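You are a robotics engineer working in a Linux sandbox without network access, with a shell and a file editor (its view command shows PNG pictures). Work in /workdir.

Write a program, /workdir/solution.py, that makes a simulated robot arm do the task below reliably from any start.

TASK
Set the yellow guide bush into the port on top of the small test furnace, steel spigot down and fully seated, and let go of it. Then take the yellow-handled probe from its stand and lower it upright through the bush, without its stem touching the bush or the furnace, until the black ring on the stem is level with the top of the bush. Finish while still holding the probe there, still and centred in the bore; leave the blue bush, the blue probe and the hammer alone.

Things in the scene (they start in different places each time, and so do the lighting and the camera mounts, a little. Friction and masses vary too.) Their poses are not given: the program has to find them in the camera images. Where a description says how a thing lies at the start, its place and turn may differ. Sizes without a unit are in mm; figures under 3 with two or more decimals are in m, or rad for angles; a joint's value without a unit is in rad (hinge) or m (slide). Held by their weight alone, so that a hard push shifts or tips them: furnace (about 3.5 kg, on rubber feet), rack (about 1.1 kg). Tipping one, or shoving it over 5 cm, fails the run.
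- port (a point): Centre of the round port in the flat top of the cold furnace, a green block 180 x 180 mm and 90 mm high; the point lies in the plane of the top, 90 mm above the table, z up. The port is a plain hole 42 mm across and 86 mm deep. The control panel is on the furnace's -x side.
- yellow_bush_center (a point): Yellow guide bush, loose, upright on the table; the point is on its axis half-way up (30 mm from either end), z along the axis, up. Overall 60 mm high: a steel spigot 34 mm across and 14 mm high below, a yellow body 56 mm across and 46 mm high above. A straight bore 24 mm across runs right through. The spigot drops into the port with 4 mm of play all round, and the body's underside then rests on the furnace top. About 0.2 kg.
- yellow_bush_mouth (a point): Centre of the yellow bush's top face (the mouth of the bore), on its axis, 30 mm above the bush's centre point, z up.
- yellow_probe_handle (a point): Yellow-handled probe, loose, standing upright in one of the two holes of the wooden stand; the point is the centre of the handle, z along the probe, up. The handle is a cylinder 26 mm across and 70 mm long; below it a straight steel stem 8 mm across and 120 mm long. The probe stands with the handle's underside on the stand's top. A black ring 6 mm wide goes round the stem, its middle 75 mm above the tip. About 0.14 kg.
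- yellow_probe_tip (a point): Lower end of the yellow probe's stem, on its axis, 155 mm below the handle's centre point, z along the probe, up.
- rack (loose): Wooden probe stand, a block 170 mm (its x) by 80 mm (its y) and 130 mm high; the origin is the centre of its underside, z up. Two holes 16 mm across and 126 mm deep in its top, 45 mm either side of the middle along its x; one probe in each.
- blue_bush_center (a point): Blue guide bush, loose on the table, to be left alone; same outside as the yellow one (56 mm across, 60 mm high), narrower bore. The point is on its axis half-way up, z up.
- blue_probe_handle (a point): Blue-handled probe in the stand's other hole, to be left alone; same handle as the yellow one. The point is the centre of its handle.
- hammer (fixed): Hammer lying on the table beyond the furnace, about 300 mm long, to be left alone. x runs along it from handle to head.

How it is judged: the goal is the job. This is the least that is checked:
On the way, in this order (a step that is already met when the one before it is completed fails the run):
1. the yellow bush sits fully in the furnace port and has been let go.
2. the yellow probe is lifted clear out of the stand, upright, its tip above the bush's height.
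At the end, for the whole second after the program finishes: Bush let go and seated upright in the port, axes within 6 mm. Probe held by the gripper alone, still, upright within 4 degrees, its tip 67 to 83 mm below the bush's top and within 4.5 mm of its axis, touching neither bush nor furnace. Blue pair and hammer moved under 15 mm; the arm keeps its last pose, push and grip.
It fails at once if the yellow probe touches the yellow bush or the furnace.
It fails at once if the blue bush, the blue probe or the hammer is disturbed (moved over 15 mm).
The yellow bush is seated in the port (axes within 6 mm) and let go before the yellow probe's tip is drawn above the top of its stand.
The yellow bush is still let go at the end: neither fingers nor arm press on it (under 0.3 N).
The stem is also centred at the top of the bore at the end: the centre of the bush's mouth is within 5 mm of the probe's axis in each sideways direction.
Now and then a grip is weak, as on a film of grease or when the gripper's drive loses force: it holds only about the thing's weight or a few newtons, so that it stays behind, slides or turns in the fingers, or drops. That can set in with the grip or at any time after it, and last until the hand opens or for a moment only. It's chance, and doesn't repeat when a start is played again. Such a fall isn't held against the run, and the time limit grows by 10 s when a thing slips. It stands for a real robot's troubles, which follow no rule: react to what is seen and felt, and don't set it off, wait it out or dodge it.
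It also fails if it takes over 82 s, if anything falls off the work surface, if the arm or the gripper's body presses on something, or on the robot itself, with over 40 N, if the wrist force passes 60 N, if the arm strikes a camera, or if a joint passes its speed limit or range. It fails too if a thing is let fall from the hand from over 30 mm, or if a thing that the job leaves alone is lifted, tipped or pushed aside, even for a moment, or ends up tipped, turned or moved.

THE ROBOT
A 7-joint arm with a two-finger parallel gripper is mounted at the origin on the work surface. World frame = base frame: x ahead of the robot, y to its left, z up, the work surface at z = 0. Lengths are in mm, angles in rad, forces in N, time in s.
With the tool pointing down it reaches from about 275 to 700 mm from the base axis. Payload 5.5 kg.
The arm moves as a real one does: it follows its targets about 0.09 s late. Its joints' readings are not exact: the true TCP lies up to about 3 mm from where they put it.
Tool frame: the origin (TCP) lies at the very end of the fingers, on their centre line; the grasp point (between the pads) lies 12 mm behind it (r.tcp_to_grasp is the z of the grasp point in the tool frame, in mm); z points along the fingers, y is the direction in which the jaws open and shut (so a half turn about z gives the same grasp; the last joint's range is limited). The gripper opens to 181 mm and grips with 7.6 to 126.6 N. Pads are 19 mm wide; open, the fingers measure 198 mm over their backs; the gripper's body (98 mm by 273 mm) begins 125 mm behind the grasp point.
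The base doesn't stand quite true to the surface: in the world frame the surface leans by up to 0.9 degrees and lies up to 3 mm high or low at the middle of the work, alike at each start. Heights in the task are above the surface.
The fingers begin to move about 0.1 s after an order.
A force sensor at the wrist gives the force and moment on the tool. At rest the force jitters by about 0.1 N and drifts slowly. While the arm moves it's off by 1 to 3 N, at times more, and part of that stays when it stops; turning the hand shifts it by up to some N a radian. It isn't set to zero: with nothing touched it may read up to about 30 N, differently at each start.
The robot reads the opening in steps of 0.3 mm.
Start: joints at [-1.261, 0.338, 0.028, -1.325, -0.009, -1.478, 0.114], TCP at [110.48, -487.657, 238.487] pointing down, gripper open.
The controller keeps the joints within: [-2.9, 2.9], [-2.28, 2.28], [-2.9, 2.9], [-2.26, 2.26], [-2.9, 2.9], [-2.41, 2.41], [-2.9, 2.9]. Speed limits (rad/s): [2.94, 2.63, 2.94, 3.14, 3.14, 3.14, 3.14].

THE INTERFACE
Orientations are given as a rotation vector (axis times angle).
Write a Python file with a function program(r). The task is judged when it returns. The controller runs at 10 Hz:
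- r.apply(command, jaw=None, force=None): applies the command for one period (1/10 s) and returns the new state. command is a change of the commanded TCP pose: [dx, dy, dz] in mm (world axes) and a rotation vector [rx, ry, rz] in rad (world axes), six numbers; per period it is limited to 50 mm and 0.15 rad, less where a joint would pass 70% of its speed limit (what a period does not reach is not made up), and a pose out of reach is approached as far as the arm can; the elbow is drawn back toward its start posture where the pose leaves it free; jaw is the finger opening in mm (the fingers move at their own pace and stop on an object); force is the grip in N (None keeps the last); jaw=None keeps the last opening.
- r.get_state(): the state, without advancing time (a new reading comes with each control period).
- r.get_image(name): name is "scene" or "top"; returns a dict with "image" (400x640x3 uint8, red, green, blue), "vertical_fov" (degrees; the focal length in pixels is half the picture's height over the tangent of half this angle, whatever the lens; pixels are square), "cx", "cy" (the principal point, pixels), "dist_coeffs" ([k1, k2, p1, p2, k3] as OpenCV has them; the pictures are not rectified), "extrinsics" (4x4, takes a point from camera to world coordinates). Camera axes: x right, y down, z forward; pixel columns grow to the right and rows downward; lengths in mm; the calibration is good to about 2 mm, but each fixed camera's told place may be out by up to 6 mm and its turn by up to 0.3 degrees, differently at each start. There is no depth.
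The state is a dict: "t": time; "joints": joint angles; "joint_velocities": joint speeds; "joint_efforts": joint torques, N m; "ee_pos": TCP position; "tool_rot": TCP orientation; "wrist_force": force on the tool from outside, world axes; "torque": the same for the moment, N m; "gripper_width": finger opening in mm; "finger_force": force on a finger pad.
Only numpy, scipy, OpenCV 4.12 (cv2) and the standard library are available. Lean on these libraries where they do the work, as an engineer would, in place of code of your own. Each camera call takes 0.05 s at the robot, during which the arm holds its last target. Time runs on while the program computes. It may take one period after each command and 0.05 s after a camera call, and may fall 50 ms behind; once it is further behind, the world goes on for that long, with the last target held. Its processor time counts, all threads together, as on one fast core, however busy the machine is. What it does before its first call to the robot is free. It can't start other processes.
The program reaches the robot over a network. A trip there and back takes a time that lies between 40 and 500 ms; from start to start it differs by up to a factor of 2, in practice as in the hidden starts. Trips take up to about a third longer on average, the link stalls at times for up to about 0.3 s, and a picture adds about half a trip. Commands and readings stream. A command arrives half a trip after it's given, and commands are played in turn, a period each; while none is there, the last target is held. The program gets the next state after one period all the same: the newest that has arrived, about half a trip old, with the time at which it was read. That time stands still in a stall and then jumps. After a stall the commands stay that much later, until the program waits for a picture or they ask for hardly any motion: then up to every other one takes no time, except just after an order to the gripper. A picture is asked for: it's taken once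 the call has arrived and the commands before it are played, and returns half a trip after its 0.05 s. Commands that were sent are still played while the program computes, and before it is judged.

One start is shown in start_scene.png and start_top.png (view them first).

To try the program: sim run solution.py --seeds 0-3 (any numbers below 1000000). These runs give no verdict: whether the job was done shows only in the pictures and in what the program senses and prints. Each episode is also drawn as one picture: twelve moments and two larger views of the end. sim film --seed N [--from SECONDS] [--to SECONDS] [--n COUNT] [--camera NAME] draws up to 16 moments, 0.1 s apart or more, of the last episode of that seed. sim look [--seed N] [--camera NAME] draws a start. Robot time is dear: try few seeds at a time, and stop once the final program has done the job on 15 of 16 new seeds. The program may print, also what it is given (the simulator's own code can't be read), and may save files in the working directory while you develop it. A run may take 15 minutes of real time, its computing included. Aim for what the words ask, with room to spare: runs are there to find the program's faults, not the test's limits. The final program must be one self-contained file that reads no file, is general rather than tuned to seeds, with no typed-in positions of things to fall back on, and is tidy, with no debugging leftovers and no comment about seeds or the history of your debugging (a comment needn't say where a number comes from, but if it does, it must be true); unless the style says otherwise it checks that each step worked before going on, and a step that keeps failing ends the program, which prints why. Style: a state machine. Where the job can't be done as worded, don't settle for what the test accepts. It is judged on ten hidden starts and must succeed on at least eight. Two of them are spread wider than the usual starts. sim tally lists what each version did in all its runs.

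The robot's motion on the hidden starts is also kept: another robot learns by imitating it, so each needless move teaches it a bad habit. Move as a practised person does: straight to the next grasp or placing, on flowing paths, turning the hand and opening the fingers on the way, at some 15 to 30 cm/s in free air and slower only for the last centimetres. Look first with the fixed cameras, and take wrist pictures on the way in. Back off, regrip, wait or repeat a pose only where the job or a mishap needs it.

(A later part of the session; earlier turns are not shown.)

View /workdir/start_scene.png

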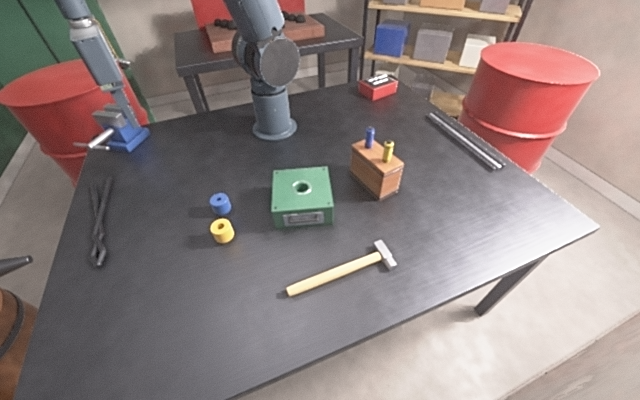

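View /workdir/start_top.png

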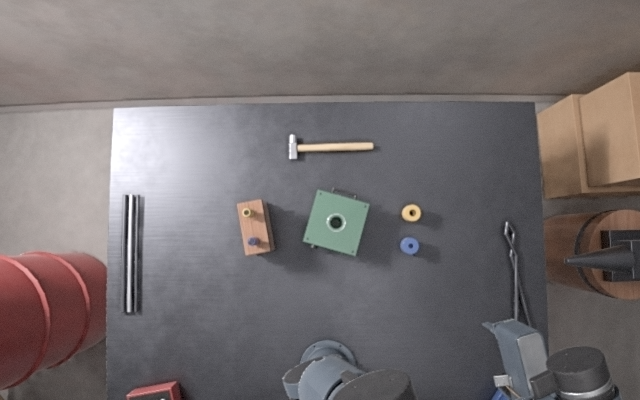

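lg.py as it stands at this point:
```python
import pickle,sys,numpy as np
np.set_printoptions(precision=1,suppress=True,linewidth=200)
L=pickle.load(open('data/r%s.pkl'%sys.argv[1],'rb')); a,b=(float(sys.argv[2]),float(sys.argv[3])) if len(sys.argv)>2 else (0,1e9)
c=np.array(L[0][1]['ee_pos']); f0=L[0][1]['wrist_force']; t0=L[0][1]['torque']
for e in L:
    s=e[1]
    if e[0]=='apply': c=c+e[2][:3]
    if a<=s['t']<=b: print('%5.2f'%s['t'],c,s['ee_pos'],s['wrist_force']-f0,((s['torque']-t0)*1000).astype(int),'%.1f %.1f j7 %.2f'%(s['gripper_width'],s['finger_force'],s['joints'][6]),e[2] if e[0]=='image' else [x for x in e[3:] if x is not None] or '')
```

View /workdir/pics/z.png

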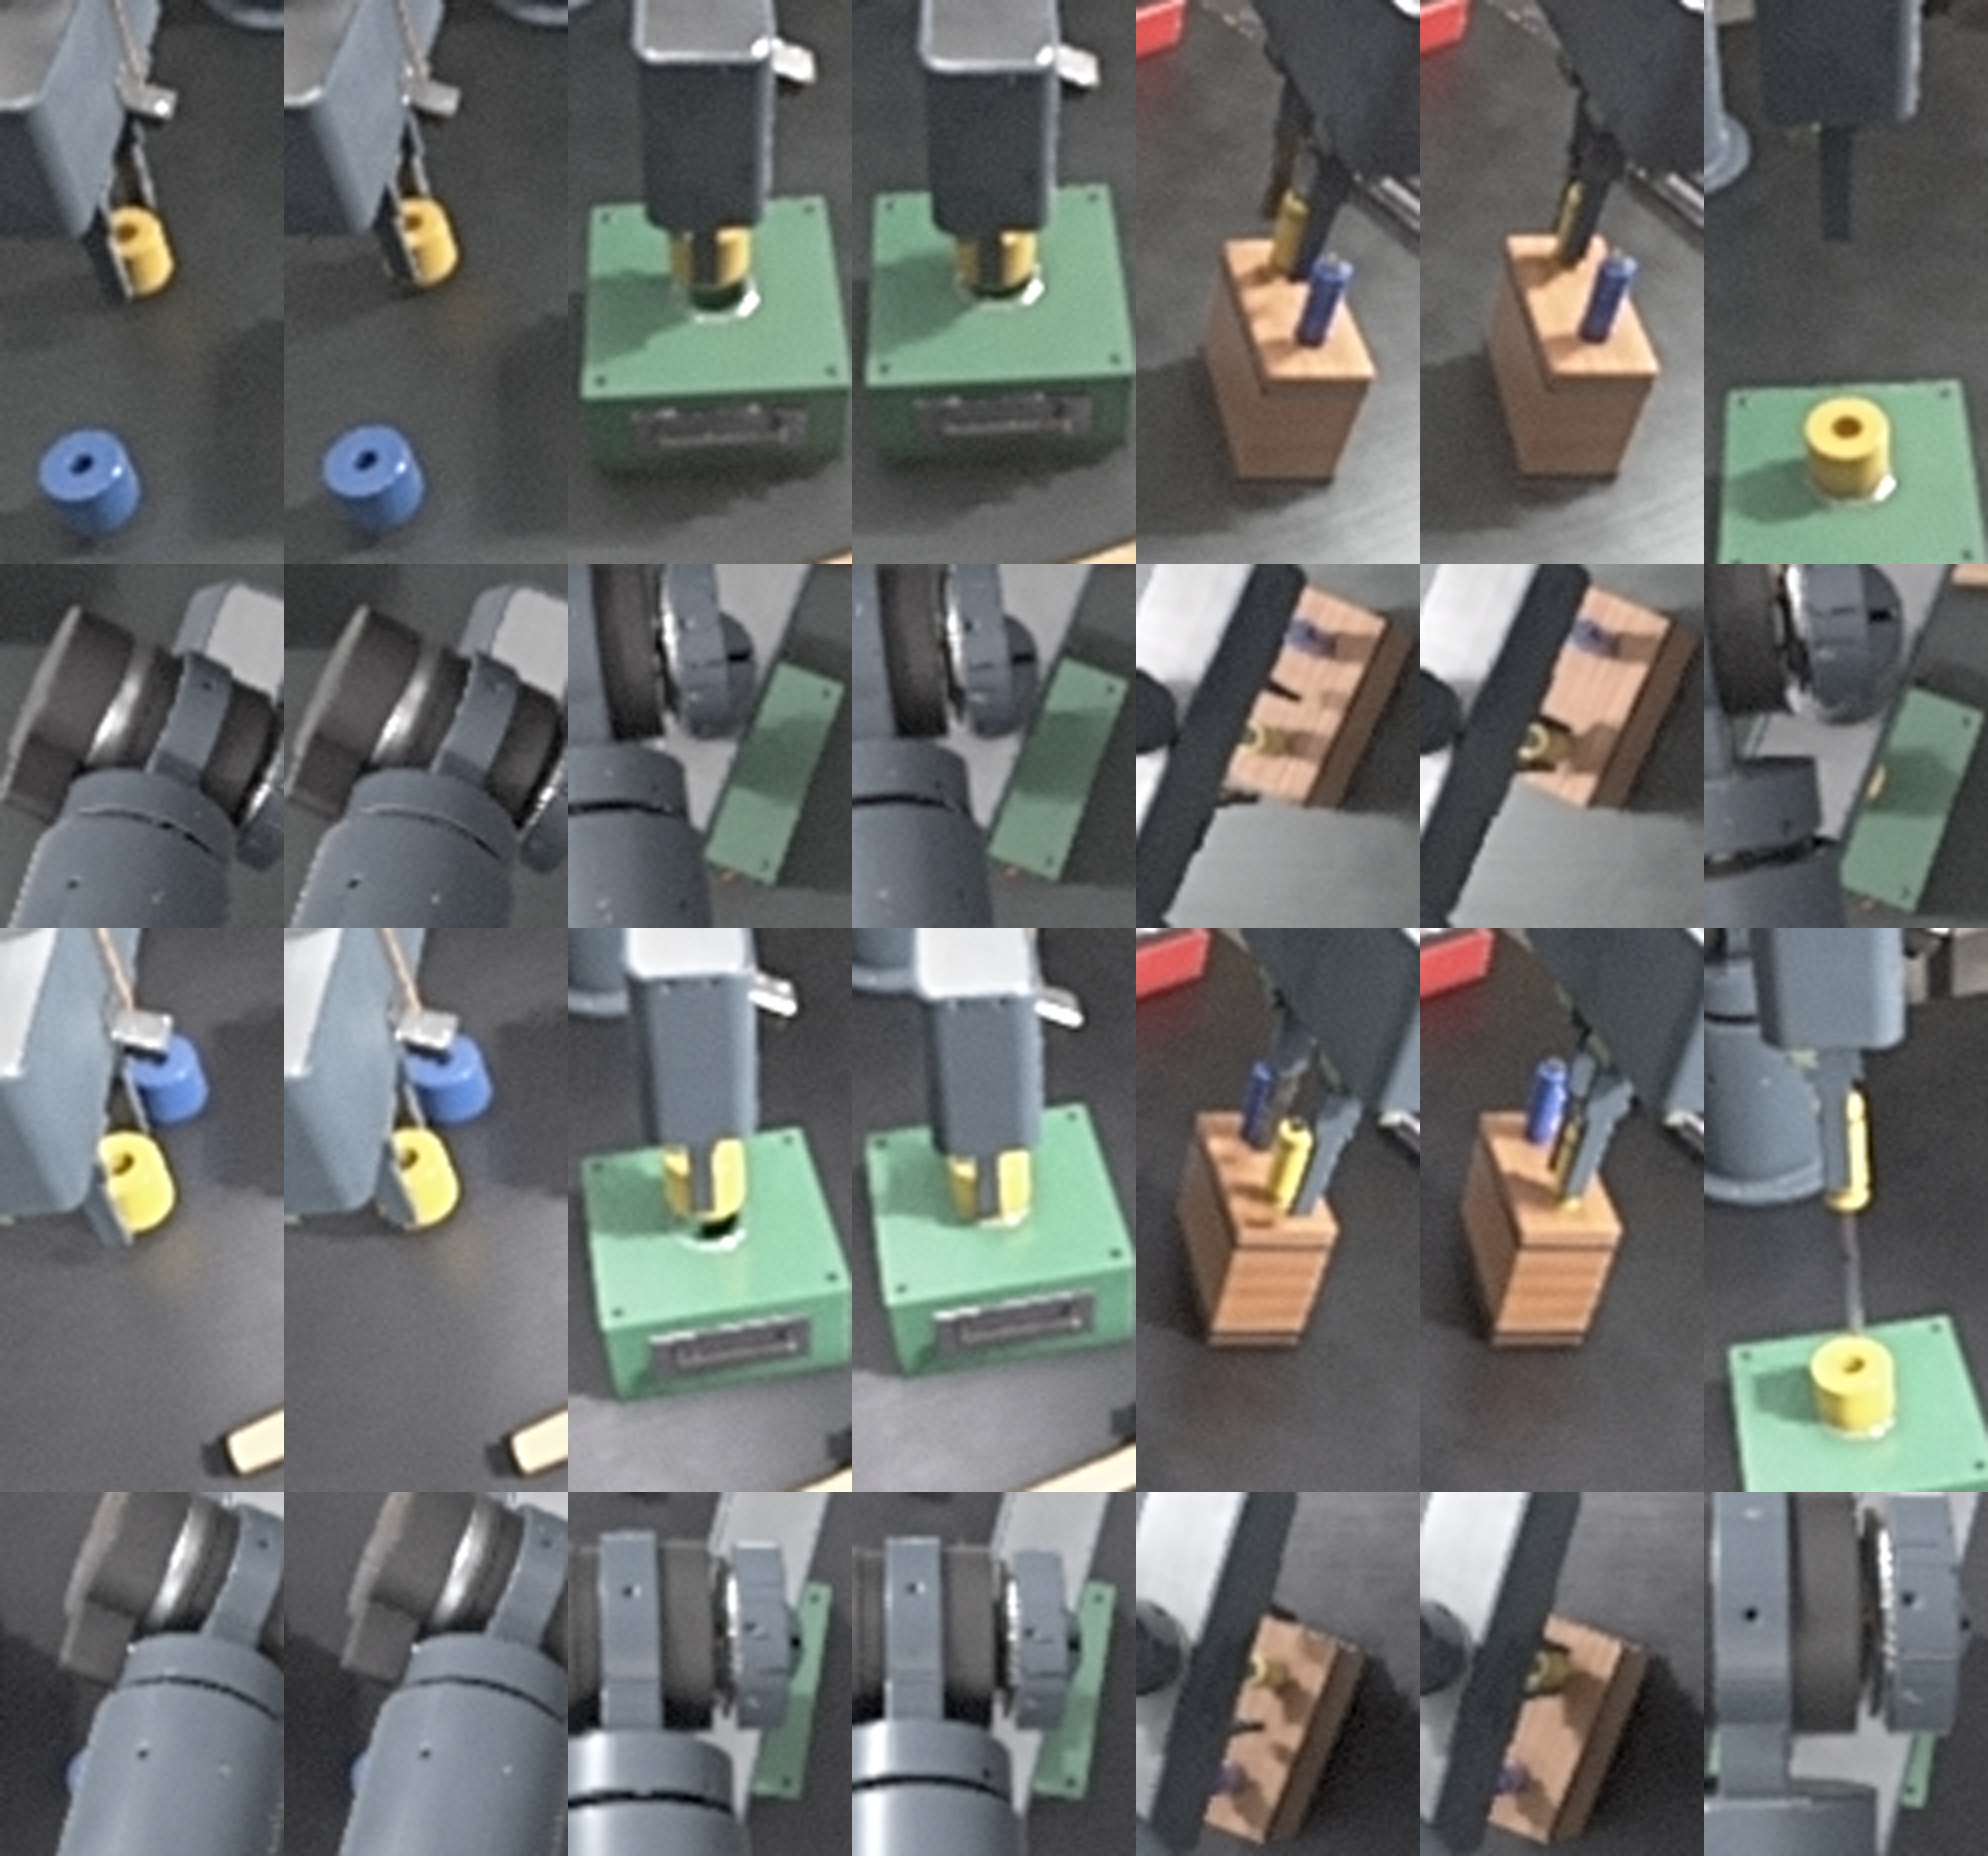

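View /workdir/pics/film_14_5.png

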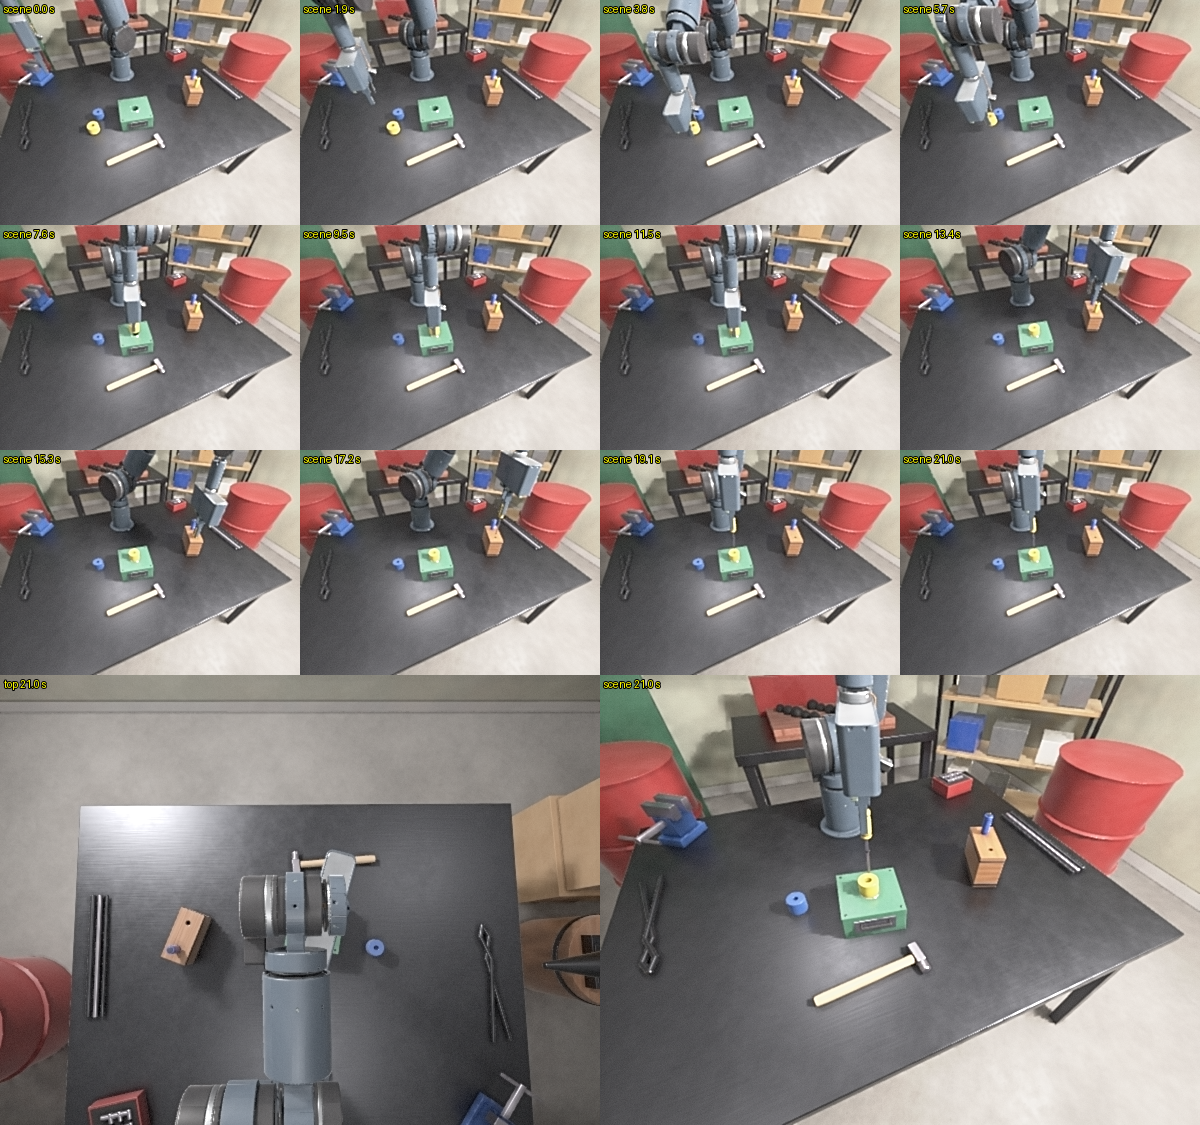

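```bash
cd /workdir; python3 lg.py 447649 13 17.5;  python3 lg.py 447649 2.5 4.6; python3 lg.py 447649 9 10.5; sim film --seed 4 --from 14 --to 19 --n 8
```

View /workdir/pics/film_14_4.png

```text
13.05 [529.2 385.5 202.1] [530.  367.5 242. ] [-3.8  2.  -0.2] [-30 408   8] 80.0 0.0 j7 2.70 
13.16 [529.2 385.5 184.7] [530.3 385.7 225.8] [-0.   4.  -0.3] [342  90  24] 80.0 0.0 j7 2.72 
13.26 [529.2 385.5 174. ] [529.7 388.7 205.3] [-0.7  4.2 -0.7] [148 109  -2] 80.0 0.0 j7 2.72 
13.34 [529.2 385.5 166.1] [529.6 386.5 190.6] [-2.4  3.1 -0.4] [57 49  2] 80.0 0.0 j7 2.73 
13.46 [529.2 385.5 158.5] [530.5 385.3 177.9] [0.  2.  0.1] [23 34  1] 80.0 0.0 j7 2.73 
13.55 [529.2 385.5 155. ] [530.6 386.1 170. ] [-0.1  2.1  0.3] [53 42 10] 80.0 0.0 j7 2.73 
13.66 [529.2 385.5 155. ] [529.8 385.7 160.8] [-1.   2.7 -0.3] [75 45 16] 80.0 0.0 j7 2.73 
13.76 [529.2 385.5 155. ] [529.3 385.  156.1] [-0.8  1.7 -0.9] [41 64  2] 80.0 0.0 j7 2.73 
13.85 [529.2 385.5 155. ] [529.2 385.1 155.5] [-0.2  2.1 -0.2] [47 35 -6] 80.0 0.0 j7 2.73 
14.08 [529.2 385.5 155. ] [529.  385.  155.5] [0.  2.4 0.1] [ 70  31 -12] 80.0 0.0 j7 2.72 top
14.29 [529.2 385.5 155. ] [529.  385.  155.5] [-0.2  2.1 -0.1] [50 31  0] 80.0 0.0 j7 2.72 scene
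14.39 [529.2 385.5 155. ] [529.  385.1 155.5] [-0.4  2.3 -0. ] [50 34 17] 80.0 0.0 j7 2.72 [0, 40]
14.49 [529.2 385.5 155. ] [529.  385.1 155.4] [-0.4  2.   0.4] [49 36  0] 80.0 0.0 j7 2.72 
14.60 [529.2 385.5 155. ] [528.7 384.9 154.9] [-0.4  2.   0.2] [58 26  1] 68.0 0.0 j7 2.72 
14.69 [529.2 385.5 155. ] [528.6 384.6 154.6] [-0.4  2.3  0. ] [ 68  42 -10] 49.5 0.0 j7 2.72 
14.80 [529.2 385.5 155. ] [528.4 384.4 154.5] [0.7 1.5 0.8] [ -58 -135  -14] 25.8 0.2 j7 2.72 
14.90 [529.2 385.5 155. ] [528.2 384.4 154.4] [0.4 2.6 1.5] [ 166 -129   -3] 25.2 39.9 j7 2.72 
14.99 [529.2 385.5 155. ] [528.1 384.3 154.4] [-1.4  1.9  0.9] [ 18 119   3] 25.2 29.9 j7 2.72 
15.09 [529.2 385.5 155. ] [528.  384.3 154.3] [-0.7  1.5 -0.7] [-17  96   1] 25.5 5.1 j7 2.72 
15.20 [529.2 385.5 155. ] [528.6 384.9 154.8] [-0.3  1.9 -0.4] [50 98 14] 25.5 4.9 j7 2.72 
15.30 [529.2 385.5 155. ] [528.9 385.1 155. ] [-0.3  2.3 -0.7] [ 36 104  -1] 25.5 4.9 j7 2.72 
15.40 [529.2 385.5 155. ] [529.1 385.2 155.2] [-0.5  1.9 -0.5] [ 62 106  13] 25.5 4.9 j7 2.72 
15.62 [529.2 385.5 155. ] [529.3 385.3 155.4] [-0.6  2.2 -0.5] [68 80 -4] 25.5 4.9 j7 2.72 top
15.84 [529.2 385.5 155. ] [529.3 385.3 155.4] [-0.8  2.1 -0.3] [ 57 110  -3] 25.5 4.9 j7 2.72 scene
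15.95 [529.2 385.5 158.3] [529.3 385.3 155.4] [-0.5  2.  -0.5] [ 64 101  14] 25.5 4.9 j7 2.72 
16.05 [529.2 385.5 168. ] [529.8 385.6 155.8] [-1.5  1.6 -1.3] [ 21 142  -1] 25.5 4.9 j7 2.72 
16.15 [529.2 385.5 184.1] [529.9 385.  159.3] [-0.7  2.1 -1.1] [58 14  5] 25.5 4.9 j7 2.72 
16.25 [529.2 385.5 206.8] [529.1 383.3 168.3] [-1.   1.1 -1.6] [-38 -49  -6] 25.5 4.9 j7 2.72 
16.34 [529.2 385.5 233.6] [528.  384.  181.9] [-0.2  2.3 -2.8] [  9 -35  -2] 25.5 4.9 j7 2.72 
16.45 [529.2 385.4 260.5] [527.7 385.4 205.4] [ 0.4  3.  -1.4] [  75 -148   12] 23.3 0.3 j7 2.72 
16.55 [530.  381.  286.1] [528.  385.5 234.5] [-0.7 -0.3  0. ] [56 73  9] 2.8 0.0 j7 2.72 
16.65 [532.1 369.8 305.9] [529.5 384.6 264.1] [1.  2.3 0.2] [99 45 -6] 0.3 0.0 j7 2.72 
16.74 [535.5 351.7 318.8] [530.6 381.2 287.2] [0.2 2.1 0.7] [88 46 17] 0.3 0.0 j7 2.71 
16.85 [540.  327.1 324.7] [531.3 374.  306.1] [-1.2  4.3  1.7] [188  91   9] 0.3 0.0 j7 2.68 
16.95 [544.9 300.6 325.2] [534.4 359.7 314.4] [ 0.1  4.5 -0.6] [216   7  12] 0.3 0.0 j7 2.66 
17.03 [549.9 274.1 325.3] [537.7 340.3 318.4] [1.7 3.9 1.1] [195  93  -5] 0.3 0.0 j7 2.63 
17.15 [554.8 247.7 325.4] [544.6 305.2 323. ] [-0.6  2.4  0.1] [12 37 -2] 0.3 0.0 j7 2.59 
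17.24 [559.7 221.2 325.4] [549.5 278.1 326.2] [0.3 1.2 0.6] [-5 24  0] 0.3 0.0 j7 2.55 
17.35 [564.6 194.7 325.5] [555.  250.  327.1] [0.  2.6 1.1] [70 26 -5] 0.3 0.0 j7 2.51 
17.45 [569.5 168.2 325.6] [559.9 224.  326.6] [-0.6  1.6 -1.4] [64 50  0] 0.3 0.0 j7 2.46 
 2.57 [ 396.4 -236.1   37.2] [ 399.3 -233.4   59.9] [-0.7  2.4 -1.8] [66 68 12] 90.1 0.0 j7 1.53 
 2.67 [ 396.4 -236.1   29.5] [ 398.4 -234.7   48.3] [-0.8  1.9 -0.1] [31 69  7] 90.1 0.0 j7 1.53 
 2.77 [ 396.4 -236.1   26. ] [ 398.6 -236.3   40.3] [-0.6  2.1  0.6] [46 36 -8] 90.1 0.0 j7 1.53 
 2.86 [ 396.4 -236.1   26. ] [ 397.8 -237.3   33.1] [-0.2  1.6 -1.1] [38 17  0] 90.1 0.0 j7 1.53 
 2.97 [ 396.4 -236.1   26. ] [ 396.3 -236.9   27.4] [-0.6  3.3 -0.7] [73 36  9] 90.1 0.0 j7 1.52 
 3.06 [ 396.4 -236.1   26. ] [ 395.6 -236.4   26.2] [-0.4  1.8 -0.2] [48 35  6] 90.1 0.0 j7 1.52 
 3.29 [ 396.4 -236.1   26. ] [ 394.4 -235.9   26.2] [-0.3  2.2  0.3] [68 33  2] 90.1 0.0 j7 1.52 top
 3.51 [ 396.4 -236.1   26. ] [ 394.1 -235.6   25.6] [0.  2.2 0.4] [ 40  19 -10] 90.1 0.0 j7 1.52 scene
 3.61 [ 396.4 -236.1   26. ] [ 394.1 -235.5   25.6] [-0.4  2.7  0. ] [74 80  8] 90.1 0.0 j7 1.52 [0, 40]
 3.70 [ 396.4 -236.1   26. ] [ 395.3 -235.9   26. ] [-0.5  1.9  0.3] [13 65  9] 90.1 0.0 j7 1.52 
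 3.80 [ 396.4 -236.1   26. ] [ 396.3 -236.    26.2] [-0.3  2.4  0.2] [66 13 12] 79.7 0.0 j7 1.51 
 3.90 [ 396.4 -236.1   26. ] [ 396.3 -236.4   26.3] [-0.2  2.7 -0.3] [ 67 -24  -3] 59.2 0.2 j7 1.51 
 3.97 [ 396.4 -236.1   26. ] [ 396.3 -236.5   26.3] [-0.5  2.8  1.3] [211 101   4] 55.8 40.0 j7 1.51 
 3.97 [ 396.4 -236.1   26. ] [ 396.3 -236.5   26.3] [-0.5  2.8  1.3] [211 101   4] 55.8 40.0 j7 1.51 
 4.20 [ 396.4 -236.1   26. ] [ 396.6 -236.5   26.3] [-0.3  2.4 -1.6] [80 28  2] 55.8 40.0 j7 1.51 
 4.30 [ 396.4 -236.1   26. ] [ 396.6 -236.6   26.3] [-0.4  2.1 -1.9] [40 60  8] 55.8 40.0 j7 1.51 
 4.41 [ 396.4 -236.1   26. ] [ 396.9 -236.4   26.4] [-0.3  2.2 -1.8] [69 34  6] 55.8 40.0 j7 1.51 
 4.51 [ 396.4 -236.1   26. ] [ 396.9 -236.7   26.5] [-0.1  2.3 -2.1] [55 39 -5] 55.8 40.0 j7 1.50 
 4.60 [ 396.4 -236.1   26. ] [ 396.9 -236.8   26.4] [-0.4  2.3 -2.1] [59 49 14] 55.8 40.0 j7 1.50 
 9.01 [601.6  -5.  119.5] [601.8  -5.3 122.8] [-0.4  2.  -2.1] [50 27  6] 55.8 40.0 j7 2.07 
 9.11 [601.6  -5.  118.1] [601.7  -5.3 121.3] [-0.2  1.9 -1.6] [ 53  20 -21] 55.8 40.0 j7 2.06 
 9.21 [601.6  -5.  116.6] [601.7  -5.3 119.9] [-1.1  3.3 10.4] [341 401   9] 55.8 40.0 j7 2.06 
 9.30 [601.6  -5.  116.6] [601.9  -5.3 119.5] [-4.5  4.6 25.2] [ 857 1729  -24] 55.8 40.0 j7 2.06 
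 9.40 [601.6  -5.  116.6] [602.   -5.4 119.1] [-6.1  5.3 34.3] [1135 2356    4] 55.8 40.0 j7 2.06 
 9.51 [601.6  -5.  116.6] [602.   -5.3 119.1] [-5.7  5.2 34.4] [1082 2231   -1] 55.8 40.0 j7 2.06 
 9.61 [601.6  -5.  116.6] [602.   -5.4 119. ] [-4.9  5.1 35.9] [1110 2013   -2] 55.8 40.0 j7 2.06 
 9.83 [601.6  -5.  116.6] [601.9  -5.4 118.9] [-3.5  5.5 38.6] [1235 1645  -13] 55.8 40.0 j7 2.06 top
10.06 [601.6  -5.  116.6] [601.9  -5.4 118.9] [-3.5  5.5 38.6] [1181 1608   -2] 55.8 40.0 j7 2.06 scene
10.16 [601.6  -5.  116.6] [601.9  -5.4 118.9] [-3.5  5.5 38.5] [1189 1630   -8] 55.8 40.0 j7 2.06 [80]
10.26 [601.6  -5.  116.6] [601.9  -5.4 118.9] [-3.6  5.4 38.5] [1181 1641    4] 55.8 40.0 j7 2.06 
10.36 [601.6  -5.  116.6] [602.2  -5.1 118. ] [ 0.   2.4 -0.4] [ 78 -15   2] 67.7 0.2 j7 2.06 
10.45 [601.6  -5.  116.6] [601.7  -5.3 117. ] [-0.2  2.1 -0.5] [ 31 -60   5] 78.1 0.2 j7 2.06 
picture: /workdir/pics/part_0_4.png
```

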